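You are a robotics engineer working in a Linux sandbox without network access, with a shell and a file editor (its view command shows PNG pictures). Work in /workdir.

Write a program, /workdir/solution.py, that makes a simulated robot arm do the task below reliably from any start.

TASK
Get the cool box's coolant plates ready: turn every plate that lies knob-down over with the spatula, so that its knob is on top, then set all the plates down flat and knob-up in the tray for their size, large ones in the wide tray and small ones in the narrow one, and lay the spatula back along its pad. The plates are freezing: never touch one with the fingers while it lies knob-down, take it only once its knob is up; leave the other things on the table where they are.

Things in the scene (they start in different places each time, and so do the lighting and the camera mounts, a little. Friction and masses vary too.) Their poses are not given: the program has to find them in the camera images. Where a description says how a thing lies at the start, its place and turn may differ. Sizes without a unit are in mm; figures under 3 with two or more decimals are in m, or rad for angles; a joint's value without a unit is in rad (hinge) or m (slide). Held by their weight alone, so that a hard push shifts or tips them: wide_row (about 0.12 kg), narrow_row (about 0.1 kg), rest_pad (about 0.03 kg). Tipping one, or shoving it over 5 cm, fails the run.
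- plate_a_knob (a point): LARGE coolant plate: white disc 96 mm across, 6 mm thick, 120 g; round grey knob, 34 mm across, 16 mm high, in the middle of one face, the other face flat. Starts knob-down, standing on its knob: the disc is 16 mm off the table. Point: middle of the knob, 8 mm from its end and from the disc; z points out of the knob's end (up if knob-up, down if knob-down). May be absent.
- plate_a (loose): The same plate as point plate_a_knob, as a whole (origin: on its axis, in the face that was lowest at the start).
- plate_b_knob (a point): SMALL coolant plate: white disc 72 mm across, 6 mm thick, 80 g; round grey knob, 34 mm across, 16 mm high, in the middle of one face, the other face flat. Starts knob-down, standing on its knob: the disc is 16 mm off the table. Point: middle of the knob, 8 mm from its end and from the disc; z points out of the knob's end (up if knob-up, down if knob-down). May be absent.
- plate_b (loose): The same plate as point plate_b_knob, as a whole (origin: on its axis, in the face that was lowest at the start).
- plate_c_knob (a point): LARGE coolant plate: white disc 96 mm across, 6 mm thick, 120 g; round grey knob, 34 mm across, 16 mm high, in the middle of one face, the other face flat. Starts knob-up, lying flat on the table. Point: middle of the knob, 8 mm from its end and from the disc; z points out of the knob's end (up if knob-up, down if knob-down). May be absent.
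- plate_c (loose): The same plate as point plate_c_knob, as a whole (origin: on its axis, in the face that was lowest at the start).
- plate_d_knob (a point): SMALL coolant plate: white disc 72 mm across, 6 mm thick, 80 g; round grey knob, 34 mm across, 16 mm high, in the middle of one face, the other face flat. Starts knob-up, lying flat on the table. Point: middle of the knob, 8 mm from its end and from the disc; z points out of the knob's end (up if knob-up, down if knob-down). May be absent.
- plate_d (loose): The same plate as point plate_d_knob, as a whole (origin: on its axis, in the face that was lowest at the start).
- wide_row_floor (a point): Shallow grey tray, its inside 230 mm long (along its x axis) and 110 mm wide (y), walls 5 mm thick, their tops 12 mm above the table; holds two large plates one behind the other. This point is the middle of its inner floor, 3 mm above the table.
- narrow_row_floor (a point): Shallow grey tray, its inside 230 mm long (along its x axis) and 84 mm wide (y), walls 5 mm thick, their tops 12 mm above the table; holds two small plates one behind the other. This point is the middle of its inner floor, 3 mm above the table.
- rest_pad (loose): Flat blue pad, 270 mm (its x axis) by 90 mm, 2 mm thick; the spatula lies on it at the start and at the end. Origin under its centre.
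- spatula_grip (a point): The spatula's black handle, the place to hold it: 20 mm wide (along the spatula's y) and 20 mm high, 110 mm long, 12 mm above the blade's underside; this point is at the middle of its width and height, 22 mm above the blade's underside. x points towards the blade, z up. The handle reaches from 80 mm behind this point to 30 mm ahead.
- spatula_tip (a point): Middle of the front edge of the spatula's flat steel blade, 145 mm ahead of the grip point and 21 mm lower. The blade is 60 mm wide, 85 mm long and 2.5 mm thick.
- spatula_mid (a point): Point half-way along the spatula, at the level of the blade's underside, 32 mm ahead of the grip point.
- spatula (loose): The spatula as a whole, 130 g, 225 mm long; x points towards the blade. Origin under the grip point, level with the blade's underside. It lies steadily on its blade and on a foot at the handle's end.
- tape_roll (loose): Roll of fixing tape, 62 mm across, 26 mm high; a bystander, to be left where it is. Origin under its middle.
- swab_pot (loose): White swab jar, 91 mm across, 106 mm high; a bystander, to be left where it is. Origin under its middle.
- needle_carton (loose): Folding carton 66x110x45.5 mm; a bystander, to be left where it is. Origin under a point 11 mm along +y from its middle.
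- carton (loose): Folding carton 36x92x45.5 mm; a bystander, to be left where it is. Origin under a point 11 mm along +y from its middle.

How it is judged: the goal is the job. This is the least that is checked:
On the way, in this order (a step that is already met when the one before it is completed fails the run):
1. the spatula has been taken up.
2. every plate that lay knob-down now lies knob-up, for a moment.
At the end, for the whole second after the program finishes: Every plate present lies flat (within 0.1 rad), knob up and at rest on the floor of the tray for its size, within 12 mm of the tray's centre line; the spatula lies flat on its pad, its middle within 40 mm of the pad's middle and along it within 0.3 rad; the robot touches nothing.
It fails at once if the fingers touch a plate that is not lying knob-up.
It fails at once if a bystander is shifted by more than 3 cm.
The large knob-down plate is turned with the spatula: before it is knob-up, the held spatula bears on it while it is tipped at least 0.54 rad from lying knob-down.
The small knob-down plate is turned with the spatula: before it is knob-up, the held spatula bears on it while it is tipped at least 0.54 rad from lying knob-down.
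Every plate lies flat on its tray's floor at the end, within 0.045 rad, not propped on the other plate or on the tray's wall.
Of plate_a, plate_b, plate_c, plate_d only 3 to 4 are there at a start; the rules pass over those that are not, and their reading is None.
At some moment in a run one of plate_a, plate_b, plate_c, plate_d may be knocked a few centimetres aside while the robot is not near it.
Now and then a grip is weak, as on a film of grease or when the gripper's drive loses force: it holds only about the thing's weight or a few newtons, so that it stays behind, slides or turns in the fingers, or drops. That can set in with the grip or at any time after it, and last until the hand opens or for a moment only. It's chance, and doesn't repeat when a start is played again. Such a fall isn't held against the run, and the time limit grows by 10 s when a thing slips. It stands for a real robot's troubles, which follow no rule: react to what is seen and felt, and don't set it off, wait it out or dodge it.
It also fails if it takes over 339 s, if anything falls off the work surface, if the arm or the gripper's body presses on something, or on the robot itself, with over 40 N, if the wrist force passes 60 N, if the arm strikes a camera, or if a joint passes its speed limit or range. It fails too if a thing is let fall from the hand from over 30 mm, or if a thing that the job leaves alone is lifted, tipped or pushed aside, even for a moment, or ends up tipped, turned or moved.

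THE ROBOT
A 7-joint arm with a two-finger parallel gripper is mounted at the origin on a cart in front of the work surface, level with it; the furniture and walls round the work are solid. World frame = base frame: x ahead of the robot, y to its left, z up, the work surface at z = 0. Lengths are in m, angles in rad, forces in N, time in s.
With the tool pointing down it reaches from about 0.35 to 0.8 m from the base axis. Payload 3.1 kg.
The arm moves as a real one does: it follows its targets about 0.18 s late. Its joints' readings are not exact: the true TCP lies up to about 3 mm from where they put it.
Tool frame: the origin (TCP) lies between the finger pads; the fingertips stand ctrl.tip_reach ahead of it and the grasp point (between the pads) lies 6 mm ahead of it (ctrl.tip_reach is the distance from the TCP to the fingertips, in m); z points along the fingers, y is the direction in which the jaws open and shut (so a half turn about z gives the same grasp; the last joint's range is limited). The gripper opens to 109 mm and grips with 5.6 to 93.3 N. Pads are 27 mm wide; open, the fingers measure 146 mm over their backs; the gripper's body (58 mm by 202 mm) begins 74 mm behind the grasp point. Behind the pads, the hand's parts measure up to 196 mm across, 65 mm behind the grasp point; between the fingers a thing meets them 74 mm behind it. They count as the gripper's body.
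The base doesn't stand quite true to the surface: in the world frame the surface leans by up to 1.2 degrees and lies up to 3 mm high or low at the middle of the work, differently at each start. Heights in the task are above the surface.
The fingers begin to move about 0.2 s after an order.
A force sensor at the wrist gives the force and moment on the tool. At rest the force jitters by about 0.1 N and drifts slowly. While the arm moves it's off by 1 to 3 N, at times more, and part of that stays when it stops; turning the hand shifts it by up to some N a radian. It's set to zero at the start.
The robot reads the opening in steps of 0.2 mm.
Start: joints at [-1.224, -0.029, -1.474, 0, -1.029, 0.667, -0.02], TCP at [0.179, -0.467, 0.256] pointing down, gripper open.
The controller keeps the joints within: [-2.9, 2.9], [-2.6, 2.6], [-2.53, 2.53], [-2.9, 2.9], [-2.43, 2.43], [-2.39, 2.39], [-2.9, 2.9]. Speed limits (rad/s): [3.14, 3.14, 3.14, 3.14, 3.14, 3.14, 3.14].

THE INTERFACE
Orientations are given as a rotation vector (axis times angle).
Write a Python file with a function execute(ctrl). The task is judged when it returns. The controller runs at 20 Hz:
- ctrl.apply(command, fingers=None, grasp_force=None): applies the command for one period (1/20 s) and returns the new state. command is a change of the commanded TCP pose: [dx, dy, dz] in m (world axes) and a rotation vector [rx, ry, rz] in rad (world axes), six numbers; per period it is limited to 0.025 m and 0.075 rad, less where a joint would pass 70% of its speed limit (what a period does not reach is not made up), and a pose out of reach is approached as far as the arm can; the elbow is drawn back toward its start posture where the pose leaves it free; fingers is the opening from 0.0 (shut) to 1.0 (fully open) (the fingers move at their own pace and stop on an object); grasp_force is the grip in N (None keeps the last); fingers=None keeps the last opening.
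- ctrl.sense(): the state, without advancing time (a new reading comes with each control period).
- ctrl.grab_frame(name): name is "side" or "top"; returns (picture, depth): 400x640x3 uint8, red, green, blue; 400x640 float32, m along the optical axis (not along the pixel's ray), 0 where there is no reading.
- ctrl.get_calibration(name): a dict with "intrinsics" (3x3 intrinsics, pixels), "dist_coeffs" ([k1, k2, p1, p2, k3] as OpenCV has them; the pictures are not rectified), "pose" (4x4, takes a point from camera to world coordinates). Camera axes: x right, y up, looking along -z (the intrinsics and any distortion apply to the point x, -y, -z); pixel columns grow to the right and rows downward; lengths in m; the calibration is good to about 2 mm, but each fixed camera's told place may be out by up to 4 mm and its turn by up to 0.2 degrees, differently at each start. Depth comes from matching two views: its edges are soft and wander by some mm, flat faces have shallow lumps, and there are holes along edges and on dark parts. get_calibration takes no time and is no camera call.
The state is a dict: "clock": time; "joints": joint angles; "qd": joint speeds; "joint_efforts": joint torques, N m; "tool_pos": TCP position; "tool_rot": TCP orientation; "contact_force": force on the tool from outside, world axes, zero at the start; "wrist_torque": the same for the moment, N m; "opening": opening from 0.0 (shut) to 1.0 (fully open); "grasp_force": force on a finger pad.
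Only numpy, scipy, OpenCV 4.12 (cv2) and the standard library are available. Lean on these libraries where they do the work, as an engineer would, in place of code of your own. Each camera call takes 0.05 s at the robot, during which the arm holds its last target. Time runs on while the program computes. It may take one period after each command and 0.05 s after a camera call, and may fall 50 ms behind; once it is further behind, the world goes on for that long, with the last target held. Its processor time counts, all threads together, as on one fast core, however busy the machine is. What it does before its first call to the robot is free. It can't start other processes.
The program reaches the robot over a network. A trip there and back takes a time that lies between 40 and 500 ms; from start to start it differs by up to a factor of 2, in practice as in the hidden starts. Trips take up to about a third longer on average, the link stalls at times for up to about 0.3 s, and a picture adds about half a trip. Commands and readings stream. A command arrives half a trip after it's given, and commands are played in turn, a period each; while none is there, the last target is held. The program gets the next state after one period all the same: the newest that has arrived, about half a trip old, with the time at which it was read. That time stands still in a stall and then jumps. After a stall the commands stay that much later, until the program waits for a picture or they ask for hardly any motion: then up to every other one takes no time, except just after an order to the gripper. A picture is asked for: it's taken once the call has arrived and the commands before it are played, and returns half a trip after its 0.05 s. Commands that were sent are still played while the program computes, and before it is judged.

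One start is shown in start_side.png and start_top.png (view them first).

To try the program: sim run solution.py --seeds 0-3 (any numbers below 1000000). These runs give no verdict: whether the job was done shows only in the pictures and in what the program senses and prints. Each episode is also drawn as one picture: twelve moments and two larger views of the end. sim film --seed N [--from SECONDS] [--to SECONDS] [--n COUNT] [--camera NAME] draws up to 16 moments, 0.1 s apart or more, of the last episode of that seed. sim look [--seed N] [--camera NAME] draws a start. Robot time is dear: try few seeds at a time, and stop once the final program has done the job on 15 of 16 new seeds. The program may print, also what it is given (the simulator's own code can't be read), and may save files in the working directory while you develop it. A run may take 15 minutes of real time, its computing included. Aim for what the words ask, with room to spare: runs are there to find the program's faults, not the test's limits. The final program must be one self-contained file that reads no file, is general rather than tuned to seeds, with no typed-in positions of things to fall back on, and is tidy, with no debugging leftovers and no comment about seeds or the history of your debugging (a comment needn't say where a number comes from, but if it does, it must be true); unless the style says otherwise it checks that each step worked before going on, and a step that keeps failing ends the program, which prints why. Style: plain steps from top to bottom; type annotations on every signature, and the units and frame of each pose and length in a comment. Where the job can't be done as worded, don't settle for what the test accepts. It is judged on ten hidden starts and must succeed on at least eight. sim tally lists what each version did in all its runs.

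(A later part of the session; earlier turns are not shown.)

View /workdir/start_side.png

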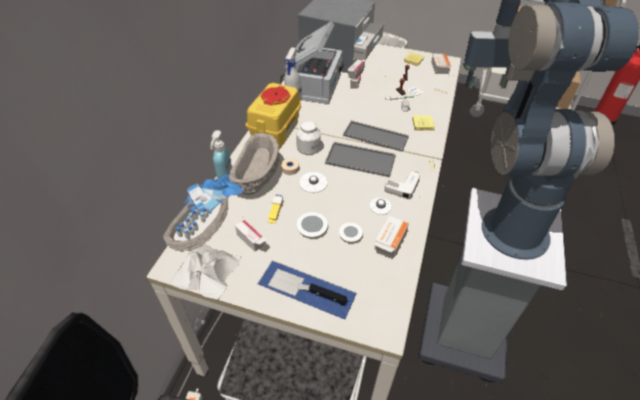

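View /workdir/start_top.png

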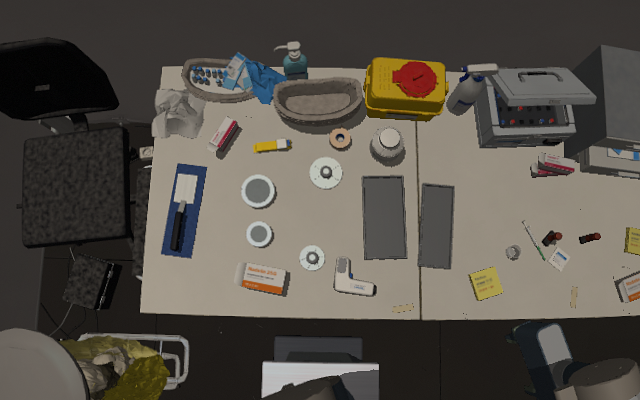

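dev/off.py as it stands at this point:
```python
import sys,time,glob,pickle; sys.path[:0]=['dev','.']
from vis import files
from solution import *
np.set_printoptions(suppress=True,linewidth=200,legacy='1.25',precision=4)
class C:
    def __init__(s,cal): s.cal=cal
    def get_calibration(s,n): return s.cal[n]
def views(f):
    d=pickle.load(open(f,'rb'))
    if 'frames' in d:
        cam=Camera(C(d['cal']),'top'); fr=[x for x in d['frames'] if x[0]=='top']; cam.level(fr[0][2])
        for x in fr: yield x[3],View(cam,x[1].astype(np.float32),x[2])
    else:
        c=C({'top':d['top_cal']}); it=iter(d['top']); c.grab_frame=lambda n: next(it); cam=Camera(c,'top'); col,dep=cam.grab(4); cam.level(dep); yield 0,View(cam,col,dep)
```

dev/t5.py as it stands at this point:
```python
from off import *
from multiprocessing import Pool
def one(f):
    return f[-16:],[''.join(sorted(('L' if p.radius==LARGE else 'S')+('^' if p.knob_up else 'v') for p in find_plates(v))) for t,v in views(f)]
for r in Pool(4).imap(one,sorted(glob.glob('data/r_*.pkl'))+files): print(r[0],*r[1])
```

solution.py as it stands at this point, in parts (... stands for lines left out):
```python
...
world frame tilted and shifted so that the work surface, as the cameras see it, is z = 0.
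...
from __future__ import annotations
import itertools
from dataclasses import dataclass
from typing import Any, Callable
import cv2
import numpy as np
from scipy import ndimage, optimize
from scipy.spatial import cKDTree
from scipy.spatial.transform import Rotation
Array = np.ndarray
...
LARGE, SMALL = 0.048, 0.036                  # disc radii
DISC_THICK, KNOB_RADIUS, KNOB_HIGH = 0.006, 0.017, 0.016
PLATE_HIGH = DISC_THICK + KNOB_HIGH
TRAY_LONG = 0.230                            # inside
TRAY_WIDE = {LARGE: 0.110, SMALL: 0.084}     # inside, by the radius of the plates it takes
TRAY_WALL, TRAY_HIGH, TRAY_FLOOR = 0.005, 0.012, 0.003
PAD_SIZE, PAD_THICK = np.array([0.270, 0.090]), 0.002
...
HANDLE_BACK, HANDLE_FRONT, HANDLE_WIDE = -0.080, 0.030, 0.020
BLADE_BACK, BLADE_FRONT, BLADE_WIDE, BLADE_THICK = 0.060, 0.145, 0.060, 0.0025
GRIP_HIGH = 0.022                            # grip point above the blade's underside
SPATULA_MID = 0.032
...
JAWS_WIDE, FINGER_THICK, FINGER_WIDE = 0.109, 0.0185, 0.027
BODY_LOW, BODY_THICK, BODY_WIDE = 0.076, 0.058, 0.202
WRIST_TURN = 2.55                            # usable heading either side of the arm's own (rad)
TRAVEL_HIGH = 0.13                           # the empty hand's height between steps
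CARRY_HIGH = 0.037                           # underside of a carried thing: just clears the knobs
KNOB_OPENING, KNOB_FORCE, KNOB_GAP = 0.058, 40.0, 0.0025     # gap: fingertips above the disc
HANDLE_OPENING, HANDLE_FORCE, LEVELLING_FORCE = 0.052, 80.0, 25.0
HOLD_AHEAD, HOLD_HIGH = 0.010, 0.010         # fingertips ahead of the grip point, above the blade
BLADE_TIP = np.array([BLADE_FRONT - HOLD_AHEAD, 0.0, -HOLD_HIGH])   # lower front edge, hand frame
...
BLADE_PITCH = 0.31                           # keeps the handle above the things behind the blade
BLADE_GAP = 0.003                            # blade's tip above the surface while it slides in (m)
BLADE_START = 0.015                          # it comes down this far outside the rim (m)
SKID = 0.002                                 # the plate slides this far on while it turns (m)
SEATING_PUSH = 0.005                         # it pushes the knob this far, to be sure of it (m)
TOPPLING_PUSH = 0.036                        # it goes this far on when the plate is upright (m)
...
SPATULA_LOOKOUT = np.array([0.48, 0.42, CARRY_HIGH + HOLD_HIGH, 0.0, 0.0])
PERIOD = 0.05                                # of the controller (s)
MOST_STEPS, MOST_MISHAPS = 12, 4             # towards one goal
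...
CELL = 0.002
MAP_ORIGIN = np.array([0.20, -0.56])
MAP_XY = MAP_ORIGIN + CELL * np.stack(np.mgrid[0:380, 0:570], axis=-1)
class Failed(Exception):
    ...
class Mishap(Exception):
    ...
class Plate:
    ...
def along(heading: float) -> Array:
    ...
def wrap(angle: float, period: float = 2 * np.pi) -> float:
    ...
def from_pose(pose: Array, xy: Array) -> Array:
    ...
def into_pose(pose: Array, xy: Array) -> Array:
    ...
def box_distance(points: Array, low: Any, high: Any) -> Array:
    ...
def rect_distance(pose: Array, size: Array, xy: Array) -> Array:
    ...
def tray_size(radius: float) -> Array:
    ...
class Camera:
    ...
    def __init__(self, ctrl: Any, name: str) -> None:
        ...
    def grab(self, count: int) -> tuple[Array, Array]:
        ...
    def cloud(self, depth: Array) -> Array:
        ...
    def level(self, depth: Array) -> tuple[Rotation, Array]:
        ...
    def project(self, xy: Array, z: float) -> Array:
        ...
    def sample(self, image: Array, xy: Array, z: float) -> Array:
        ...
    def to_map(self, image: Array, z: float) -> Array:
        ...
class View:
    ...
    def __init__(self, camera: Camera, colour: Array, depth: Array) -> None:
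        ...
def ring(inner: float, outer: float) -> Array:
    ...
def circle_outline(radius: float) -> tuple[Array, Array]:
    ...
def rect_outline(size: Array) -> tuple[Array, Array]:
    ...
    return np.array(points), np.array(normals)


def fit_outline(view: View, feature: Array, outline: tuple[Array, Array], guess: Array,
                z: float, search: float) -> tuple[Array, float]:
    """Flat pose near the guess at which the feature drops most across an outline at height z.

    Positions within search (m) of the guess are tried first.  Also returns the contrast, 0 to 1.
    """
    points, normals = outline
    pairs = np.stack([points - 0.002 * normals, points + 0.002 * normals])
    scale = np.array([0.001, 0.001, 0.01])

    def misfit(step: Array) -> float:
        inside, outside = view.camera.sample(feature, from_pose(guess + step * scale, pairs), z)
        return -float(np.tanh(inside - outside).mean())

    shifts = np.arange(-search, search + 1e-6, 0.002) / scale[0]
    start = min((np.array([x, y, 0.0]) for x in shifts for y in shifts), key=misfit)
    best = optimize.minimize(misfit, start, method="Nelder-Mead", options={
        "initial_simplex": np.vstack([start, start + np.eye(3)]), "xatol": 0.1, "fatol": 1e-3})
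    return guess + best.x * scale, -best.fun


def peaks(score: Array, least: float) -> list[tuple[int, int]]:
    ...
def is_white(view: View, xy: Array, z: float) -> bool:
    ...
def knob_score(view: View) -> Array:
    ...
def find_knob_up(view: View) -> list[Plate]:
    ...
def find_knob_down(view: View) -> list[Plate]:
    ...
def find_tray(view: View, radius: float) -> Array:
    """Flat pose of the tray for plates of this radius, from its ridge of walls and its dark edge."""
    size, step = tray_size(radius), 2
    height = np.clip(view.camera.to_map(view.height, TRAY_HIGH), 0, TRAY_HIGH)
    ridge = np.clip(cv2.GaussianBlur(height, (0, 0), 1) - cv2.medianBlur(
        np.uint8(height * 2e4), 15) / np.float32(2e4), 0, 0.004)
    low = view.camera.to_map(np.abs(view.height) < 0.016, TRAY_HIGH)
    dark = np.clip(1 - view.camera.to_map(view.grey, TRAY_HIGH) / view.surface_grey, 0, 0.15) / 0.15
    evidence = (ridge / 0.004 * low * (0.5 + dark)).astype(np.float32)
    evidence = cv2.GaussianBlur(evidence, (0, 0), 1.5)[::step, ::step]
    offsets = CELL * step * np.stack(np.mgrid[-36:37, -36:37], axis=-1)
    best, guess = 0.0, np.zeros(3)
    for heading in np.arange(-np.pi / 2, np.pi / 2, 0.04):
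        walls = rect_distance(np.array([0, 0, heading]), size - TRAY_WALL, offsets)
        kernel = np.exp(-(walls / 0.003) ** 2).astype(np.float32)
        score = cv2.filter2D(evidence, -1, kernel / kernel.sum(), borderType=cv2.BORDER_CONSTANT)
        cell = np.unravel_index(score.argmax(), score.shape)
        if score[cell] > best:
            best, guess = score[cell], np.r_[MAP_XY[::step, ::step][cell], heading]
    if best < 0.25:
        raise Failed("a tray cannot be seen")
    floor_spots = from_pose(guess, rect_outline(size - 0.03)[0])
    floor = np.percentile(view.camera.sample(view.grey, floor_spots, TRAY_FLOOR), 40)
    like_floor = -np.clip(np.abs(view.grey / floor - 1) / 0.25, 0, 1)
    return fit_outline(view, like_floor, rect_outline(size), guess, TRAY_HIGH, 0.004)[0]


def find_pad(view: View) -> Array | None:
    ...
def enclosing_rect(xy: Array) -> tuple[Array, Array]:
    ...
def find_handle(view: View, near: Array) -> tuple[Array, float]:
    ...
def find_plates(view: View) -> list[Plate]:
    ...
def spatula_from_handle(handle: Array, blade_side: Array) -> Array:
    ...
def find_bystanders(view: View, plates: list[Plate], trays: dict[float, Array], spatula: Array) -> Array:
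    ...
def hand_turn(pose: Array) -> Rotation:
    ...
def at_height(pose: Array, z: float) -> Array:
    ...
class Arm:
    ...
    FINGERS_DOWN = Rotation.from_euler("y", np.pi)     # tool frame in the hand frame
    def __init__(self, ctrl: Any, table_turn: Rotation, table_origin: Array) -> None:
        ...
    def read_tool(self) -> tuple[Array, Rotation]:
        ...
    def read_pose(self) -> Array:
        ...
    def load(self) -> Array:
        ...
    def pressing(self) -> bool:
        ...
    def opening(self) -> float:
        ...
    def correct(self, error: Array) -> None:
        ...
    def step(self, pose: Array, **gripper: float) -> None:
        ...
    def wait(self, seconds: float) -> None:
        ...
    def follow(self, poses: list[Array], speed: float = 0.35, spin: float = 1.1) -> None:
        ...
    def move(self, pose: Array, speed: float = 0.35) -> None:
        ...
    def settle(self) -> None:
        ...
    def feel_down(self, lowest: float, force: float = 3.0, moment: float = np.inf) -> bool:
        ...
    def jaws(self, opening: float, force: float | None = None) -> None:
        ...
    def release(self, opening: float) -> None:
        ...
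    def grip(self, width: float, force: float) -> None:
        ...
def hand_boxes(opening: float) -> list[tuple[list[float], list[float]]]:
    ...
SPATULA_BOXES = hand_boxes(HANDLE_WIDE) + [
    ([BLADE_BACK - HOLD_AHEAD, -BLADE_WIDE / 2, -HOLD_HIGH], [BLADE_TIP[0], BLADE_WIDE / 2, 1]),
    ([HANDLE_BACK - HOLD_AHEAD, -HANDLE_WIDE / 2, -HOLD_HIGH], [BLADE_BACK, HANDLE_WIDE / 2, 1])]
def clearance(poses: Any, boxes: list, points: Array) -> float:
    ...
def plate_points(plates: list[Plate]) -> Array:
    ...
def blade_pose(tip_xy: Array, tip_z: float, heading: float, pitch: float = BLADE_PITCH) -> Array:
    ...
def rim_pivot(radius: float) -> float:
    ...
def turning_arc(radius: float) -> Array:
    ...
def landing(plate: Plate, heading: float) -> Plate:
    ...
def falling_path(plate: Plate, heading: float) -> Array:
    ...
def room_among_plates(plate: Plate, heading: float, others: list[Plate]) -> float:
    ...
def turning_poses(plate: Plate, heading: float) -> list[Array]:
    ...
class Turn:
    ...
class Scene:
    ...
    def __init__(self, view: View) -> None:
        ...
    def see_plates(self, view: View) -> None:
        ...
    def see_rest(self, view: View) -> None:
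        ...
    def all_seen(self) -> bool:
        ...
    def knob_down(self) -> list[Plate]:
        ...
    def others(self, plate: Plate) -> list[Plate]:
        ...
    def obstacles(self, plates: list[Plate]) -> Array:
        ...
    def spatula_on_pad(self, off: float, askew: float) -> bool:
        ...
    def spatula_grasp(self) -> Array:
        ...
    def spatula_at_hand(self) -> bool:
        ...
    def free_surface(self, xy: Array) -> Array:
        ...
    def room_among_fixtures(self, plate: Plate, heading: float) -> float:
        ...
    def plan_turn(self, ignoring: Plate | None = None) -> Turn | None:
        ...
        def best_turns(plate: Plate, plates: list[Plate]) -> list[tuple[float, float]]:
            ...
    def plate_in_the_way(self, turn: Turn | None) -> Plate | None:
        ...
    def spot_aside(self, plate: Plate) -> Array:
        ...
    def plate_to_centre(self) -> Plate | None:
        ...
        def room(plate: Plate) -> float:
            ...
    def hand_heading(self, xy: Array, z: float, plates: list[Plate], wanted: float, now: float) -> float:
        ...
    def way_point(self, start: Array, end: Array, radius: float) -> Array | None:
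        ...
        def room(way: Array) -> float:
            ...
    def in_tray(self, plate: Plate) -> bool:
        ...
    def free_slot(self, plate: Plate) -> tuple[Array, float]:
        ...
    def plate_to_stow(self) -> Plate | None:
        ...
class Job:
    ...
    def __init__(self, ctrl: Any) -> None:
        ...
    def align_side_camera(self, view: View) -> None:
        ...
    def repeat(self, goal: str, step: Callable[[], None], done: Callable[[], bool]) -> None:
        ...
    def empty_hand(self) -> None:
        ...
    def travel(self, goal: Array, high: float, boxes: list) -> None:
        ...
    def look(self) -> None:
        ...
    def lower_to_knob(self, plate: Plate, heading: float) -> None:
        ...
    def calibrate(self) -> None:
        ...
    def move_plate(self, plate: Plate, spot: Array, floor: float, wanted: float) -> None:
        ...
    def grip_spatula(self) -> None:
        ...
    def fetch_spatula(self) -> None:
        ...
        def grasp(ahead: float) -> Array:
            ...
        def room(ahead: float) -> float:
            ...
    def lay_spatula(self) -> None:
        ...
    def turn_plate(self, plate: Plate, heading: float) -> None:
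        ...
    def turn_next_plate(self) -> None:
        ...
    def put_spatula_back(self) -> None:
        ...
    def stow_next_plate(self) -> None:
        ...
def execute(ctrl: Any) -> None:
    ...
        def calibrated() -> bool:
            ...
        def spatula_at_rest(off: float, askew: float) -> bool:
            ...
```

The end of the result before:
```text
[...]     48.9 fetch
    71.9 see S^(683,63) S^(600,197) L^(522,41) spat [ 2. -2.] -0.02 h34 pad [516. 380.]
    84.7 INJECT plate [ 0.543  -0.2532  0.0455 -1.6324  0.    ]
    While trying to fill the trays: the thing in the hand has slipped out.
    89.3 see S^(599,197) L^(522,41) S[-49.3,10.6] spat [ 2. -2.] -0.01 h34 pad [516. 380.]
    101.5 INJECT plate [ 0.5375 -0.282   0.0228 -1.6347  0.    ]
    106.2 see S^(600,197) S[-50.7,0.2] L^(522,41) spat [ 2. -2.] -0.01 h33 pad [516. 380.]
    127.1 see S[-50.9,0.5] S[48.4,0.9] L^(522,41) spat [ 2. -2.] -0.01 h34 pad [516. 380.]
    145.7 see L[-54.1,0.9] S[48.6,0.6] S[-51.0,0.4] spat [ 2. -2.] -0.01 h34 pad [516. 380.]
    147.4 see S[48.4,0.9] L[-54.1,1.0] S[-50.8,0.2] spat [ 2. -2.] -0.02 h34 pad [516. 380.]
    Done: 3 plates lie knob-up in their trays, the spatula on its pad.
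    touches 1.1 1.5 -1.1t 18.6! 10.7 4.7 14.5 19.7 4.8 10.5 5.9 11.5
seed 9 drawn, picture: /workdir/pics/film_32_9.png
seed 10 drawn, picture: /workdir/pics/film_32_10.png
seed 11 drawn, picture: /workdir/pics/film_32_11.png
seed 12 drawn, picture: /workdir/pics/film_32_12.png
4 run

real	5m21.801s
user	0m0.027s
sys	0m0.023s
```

```bash
cd /workdir; cat > dev/t6.py <<'E'
from off import *
from multiprocessing import Pool
def one(f):
    o=[]; vs=list(views(f)); T0={r:find_tray(vs[0][1],r) for r in(LARGE,SMALL)}
    for t,v in vs[1:]:
        o.append('%.0f:'%t+'/'.join('%.1f,%.1f,%.0f'%(*(into_pose(T0[r],(p:=find_tray(v,r))[:2])*1e3),(p[2]-T0[r][2])*1e3) for r in T0))
    return f[-11:],o
for r in Pool(4).imap(one,['data/r_%s.pkl'%t for t in sys.argv[1:]]): print(r[0],*r[1])
E
cat > dev/diff.py <<'E'
from off import *
ims=[]
for t in sys.argv[1:]:
    vs=list(views('data/r_%s.pkl'%t)); a,b=[v.camera.to_map(v.colour,0.01)[30:330,30:545][::-1,::-1,::-1] for v in(vs[0][1],vs[-1][1])]
    g=255/np.percentile(b,97); ims.append(np.clip(np.hstack([b*g,np.abs(a-b)*5]),0,255).astype(np.uint8))
ims+=[0*ims[0]]*(len(ims)%2)
cv2.imwrite('pics/a.png',np.vstack([np.hstack(ims[i:i+2]) for i in range(0,len(ims),2)]))
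E
OMP_NUM_THREADS=1 python3 dev/t6.py 533_350 548_385 492_408 516_380 547_361;  python3 dev/diff.py 533_350 548_385 492_408 516_380 547_361 500_439
```

View /workdir/pics/a.png

```text
533_350.pkl 20:-0.1,-2.7,34/0.0,-0.0,-0 34:-0.1,-2.7,34/0.0,-0.0,-0 43:0.0,-0.0,0/0.0,-0.0,-0 65:-0.1,-2.7,34/0.0,-0.0,-0 79:-0.1,-2.7,34/0.0,-0.0,-0 92:0.0,0.0,0/0.0,-0.0,-0 104:0.0,-0.1,-0/0.0,-0.0,-0 115:0.0,0.0,0/0.0,-0.0,-0 132:0.0,0.2,2/0.0,0.0,0 149:-0.1,-2.7,35/0.0,-0.0,-0 169:0.1,-0.2,-1/0.0,-0.1,-1 188:-0.1,-2.7,35/0.0,-0.1,-1 209:0.1,-0.1,-1/0.0,-0.0,0 211:0.1,-0.1,-1/0.1,-0.1,0
548_385.pkl 21:-0.1,-0.0,0/-0.0,-0.0,-0 37:-0.1,0.0,0/0.0,0.0,-0 52:-0.0,0.0,-0/-0.0,-0.0,-1 77:0.0,-0.0,0/-0.0,-0.0,-1 93:-0.1,0.0,-0/-0.0,-0.0,-1 109:-0.1,0.0,-0/-0.0,-0.0,-1 123:-0.0,0.0,-0/-0.0,-0.0,-0 134:0.0,-0.0,-0/-0.0,-0.0,-0 151:-0.1,-0.0,0/0.0,-0.7,4 169:-0.0,0.0,-0/0.0,-0.8,4 183:-0.0,0.0,-0/-0.1,-0.7,4 203:-0.1,0.0,0/0.2,-0.8,4 223:-0.1,0.1,-1/0.1,-0.8,4 244:0.2,-0.1,1/0.1,-0.8,4 246:0.1,-0.0,1/0.1,-0.8,3
492_408.pkl 20:-0.0,-0.0,-0/0.0,-0.0,0 28:0.2,0.0,-0/0.0,-0.1,0 48:0.0,-0.0,-1/0.0,-0.0,0 62:0.0,-0.0,0/-0.0,-0.0,-0 76:0.0,0.0,0/0.0,-0.1,0 83:-0.0,-0.0,0/-0.0,-0.1,0 96:-0.0,0.0,-0/0.0,-0.1,0 111:0.1,-0.0,-1/0.1,-0.0,0 120:-0.0,-0.0,-1/0.0,-0.1,0 140:0.2,0.0,-0/0.0,-0.1,1 160:0.1,0.0,-0/0.0,-0.0,1 180:0.1,-0.0,0/0.0,-0.0,0 181:0.2,0.0,-0/0.0,-0.1,0
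516_380.pkl 20:0.0,0.0,0/-0.1,0.0,-1 33:0.0,0.0,0/-0.1,0.0,-1 49:-0.0,0.0,1/0.0,-0.0,-0 49:0.0,0.0,1/-0.0,0.0,-1 72:-0.0,-0.0,-0/-0.1,0.0,0 89:-0.0,0.0,0/-0.2,0.1,-2 106:-0.0,0.0,-0/-0.0,0.0,-1 127:-0.1,0.0,1/-0.0,0.0,-1 146:-0.0,0.0,0/0.1,0.0,-1 147:-0.1,0.0,0/0.1,0.1,-1
547_361.pkl 20:-0.0,0.0,0/-0.0,-0.1,-1 22:-0.0,0.0,0/0.0,0.0,-0 40:-0.0,0.0,0/0.0,-0.0,-0 53:-0.0,-0.0,-0/0.0,0.0,0 75:-0.0,-0.0,-0/0.0,-0.0,-0 88:-0.0,0.0,0/0.0,0.0,0 103:-0.0,-0.0,-0/-0.0,0.0,-0 117:-0.0,-0.0,-0/-0.0,0.0,-0 128:-0.0,0.0,0/0.0,-0.0,-0 144:-0.0,-0.0,-0/0.0,-0.0,-1 161:-0.0,-0.0,0/-0.0,0.0,-0 180:0.0,-0.0,0/-0.0,0.0,-1 182:0.1,-0.0,0/-0.0,0.0,-1
```

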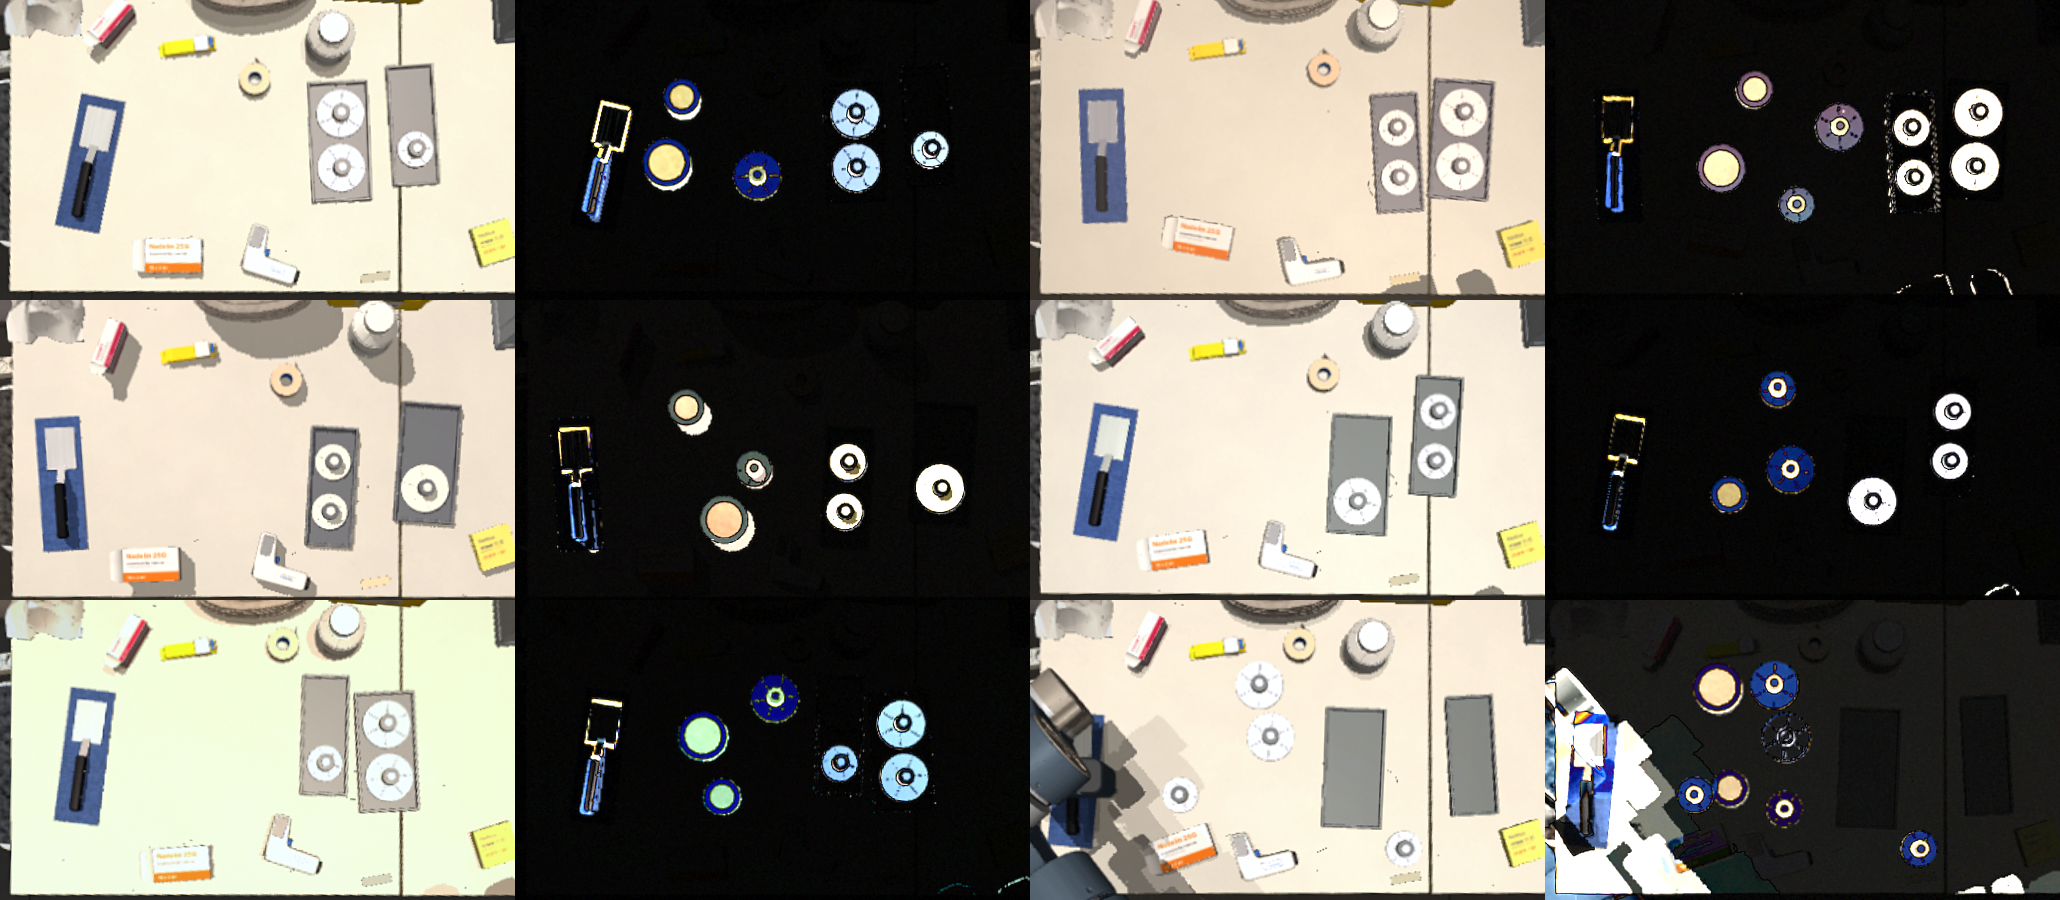

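```bash
cd /workdir; python3 - <<'E'
s=open('solution.py').read()
def rep(a,b):
    global s
    assert s.count(a)==1,(s.count(a),a); s=s.replace(a,b)
rep("""                z: float, search: float) -> tuple[Array, float]:""","""                z: float, search: float, swing: float = 0.0) -> tuple[Array, float]:""")
rep("""    Positions within search (m) of the guess are tried first.  Also returns the contrast, 0 to 1.""","""    Poses within search (m) and swing (rad) of the guess are tried on a grid, and the best is
    refined.  Also returns the contrast across the outline, 0 to 1.""")
rep("""    start = min((np.array([x, y, 0.0]) for x in shifts for y in shifts), key=misfit)
""","""    turns = np.arange(-swing, swing + 1e-6, 0.01) / scale[2]
    start = min(map(np.array, itertools.product(shifts, shifts, turns)), key=misfit)
""")
rep("guess, TRAY_HIGH, 0.004)[0]","guess, TRAY_HIGH, 0.004, 0.04)[0]")
open('solution.py','w').write(s)
E
cat > dev/t7.py <<'E'
from off import *
from multiprocessing import Pool
def one(f):
    o={LARGE:[],SMALL:[]}; d={}
    for t,v in views(f):
        for r in o:
            p=find_tray(v,r); o[r].append(p)
            if r not in d:
                pts=rect_outline(tray_size(r)-TRAY_WALL)[0]; hs=cv2.GaussianBlur(np.clip(v.height,0,0.012),(0,0),0.7)
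                d[r]=optimize.minimize(lambda s:-1e3*v.camera.sample(hs,from_pose(p+s*[.001,.001,.01],pts),TRAY_HIGH).mean(),np.zeros(3),method='Nelder-Mead',options={'initial_simplex':np.vstack([np.zeros(3),np.eye(3)])}).x.round(1)
    return f[-11:],[(np.ptp(o[r],axis=0)*1e3).round(1) for r in o],list(d.values())
for r in Pool(4).imap(one,sorted(glob.glob('data/r_*.pkl'))+files): print(*r)
E
OMP_NUM_THREADS=1 python3 dev/t7.py
```

```text
492_408.pkl [array([0.3, 0.1, 1.6]), array([0.1, 0.1, 0.9])] [array([-2.7,  0.5,  0.4]), array([ 2. ,  0.2, -0.1])]
500_439.pkl [array([0.1, 0. , 0.8]), array([0.1, 0. , 0.6])] [array([-0.7,  0.1, -0.9]), array([-1.3,  1.7,  0.1])]
514_358.pkl [array([0. , 0. , 0.1]), array([0. , 0.1, 0.5])] [array([3.1, 1.6, 0.3]), array([ 1. ,  0.3, -0.8])]
516_380.pkl [array([0.1, 0.1, 0.9]), array([0.1, 0.2, 2.6])] [array([-1.6, -0.1,  0.6]), array([-0.1,  1.6, -0.6])]
524_382.pkl [array([0. , 0.1, 0.5]), array([0., 0., 0.])] [array([-0.4,  1.1, -1. ]), array([-0.7,  1.7, -0.2])]
526_364.pkl [array([0. , 0. , 0.2]), array([0.1, 0. , 1. ])] [array([1. , 0. , 0.6]), array([-1. , -0.8,  0.9])]
533_350.pkl [array([0.1, 0.3, 2.7]), array([0.1, 0.1, 0.3])] [array([-0.7,  1.1,  0.9]), array([-0.1,  1.9, -0.6])]
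547_361.pkl [array([0.1, 0. , 1.1]), array([0.1, 0. , 1.1])] [array([-0.5,  1.3,  0.5]), array([-2.8,  1. ,  0.3])]
548_385.pkl [array([0.2, 0.2, 1.9]), array([0.3, 0.8, 4.9])] [array([-0.3,  1.1, -0.9]), array([-0.3,  0.8,  0.4])]
553_337.pkl [array([0. , 0. , 0.6]), array([0. , 0. , 0.7])] [array([-0.4,  0.5,  1.1]), array([-1.4,  1.8, -0. ])]
567_376.pkl [array([0.1, 0.1, 0.4]), array([0.1, 0. , 0.5])] [array([0.2, 1.3, 0.3]), array([-1.8,  1.8, -1.4])]
0_47265.pkl [array([0., 0., 0.]), array([0., 0., 0.])] [array([ 0.8, -0.2,  1.4]), array([-1.6, -1.5,  1.3])]
1_47466.pkl [array([0., 0., 0.]), array([0., 0., 0.])] [array([-0.5,  0.5,  1.2]), array([-1.4,  1.8, -0.1])]
2_47647.pkl [array([0., 0., 0.]), array([0., 0., 0.])] [array([-1.7,  1.5,  1. ]), array([-1. ,  1.9,  1.2])]
3_48015.pkl [array([0., 0., 0.]), array([0., 0., 0.])] [array([-0.7,  0.7,  0.3]), array([-0.4,  0.5,  1. ])]
4_76762.pkl [array([0., 0., 0.]), array([0., 0., 0.])] [array([ 0.2,  1.4, -0.5]), array([-2.3,  2. , -1.5])]
5_76963.pkl [array([0., 0., 0.]), array([0., 0., 0.])] [array([3.1, 1.5, 0.1]), array([ 3.3,  0.1, -0.9])]
6_77873.pkl [array([0., 0., 0.]), array([0., 0., 0.])] [array([-0.6,  0.1, -0.9]), array([-1.3,  1.7,  0.1])]
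7_77975.pkl [array([0., 0., 0.]), array([0., 0., 0.])] [array([-0.3,  1.1, -1. ]), array([-0.7,  1.7, -0.2])]
8_88869.pkl [array([0., 0., 0.]), array([0., 0., 0.])] [array([-2.7,  0.5,  0.3]), array([ 1.9,  0.3, -0. ])]
9_89042.pkl [array([0., 0., 0.]), array([0., 0., 0.])] [array([-0.6,  1.6,  0.4]), array([-2.3,  0.8, -0. ])]
0_89276.pkl [array([0., 0., 0.]), array([0., 0., 0.])] [array([-0.7,  1.1,  0.9]), array([-0.1,  1.9, -0.6])]
1_89712.pkl [array([0., 0., 0.]), array([0., 0., 0.])] [array([-0.3,  1.1, -1. ]), array([-0.3,  0.8,  0.4])]
```

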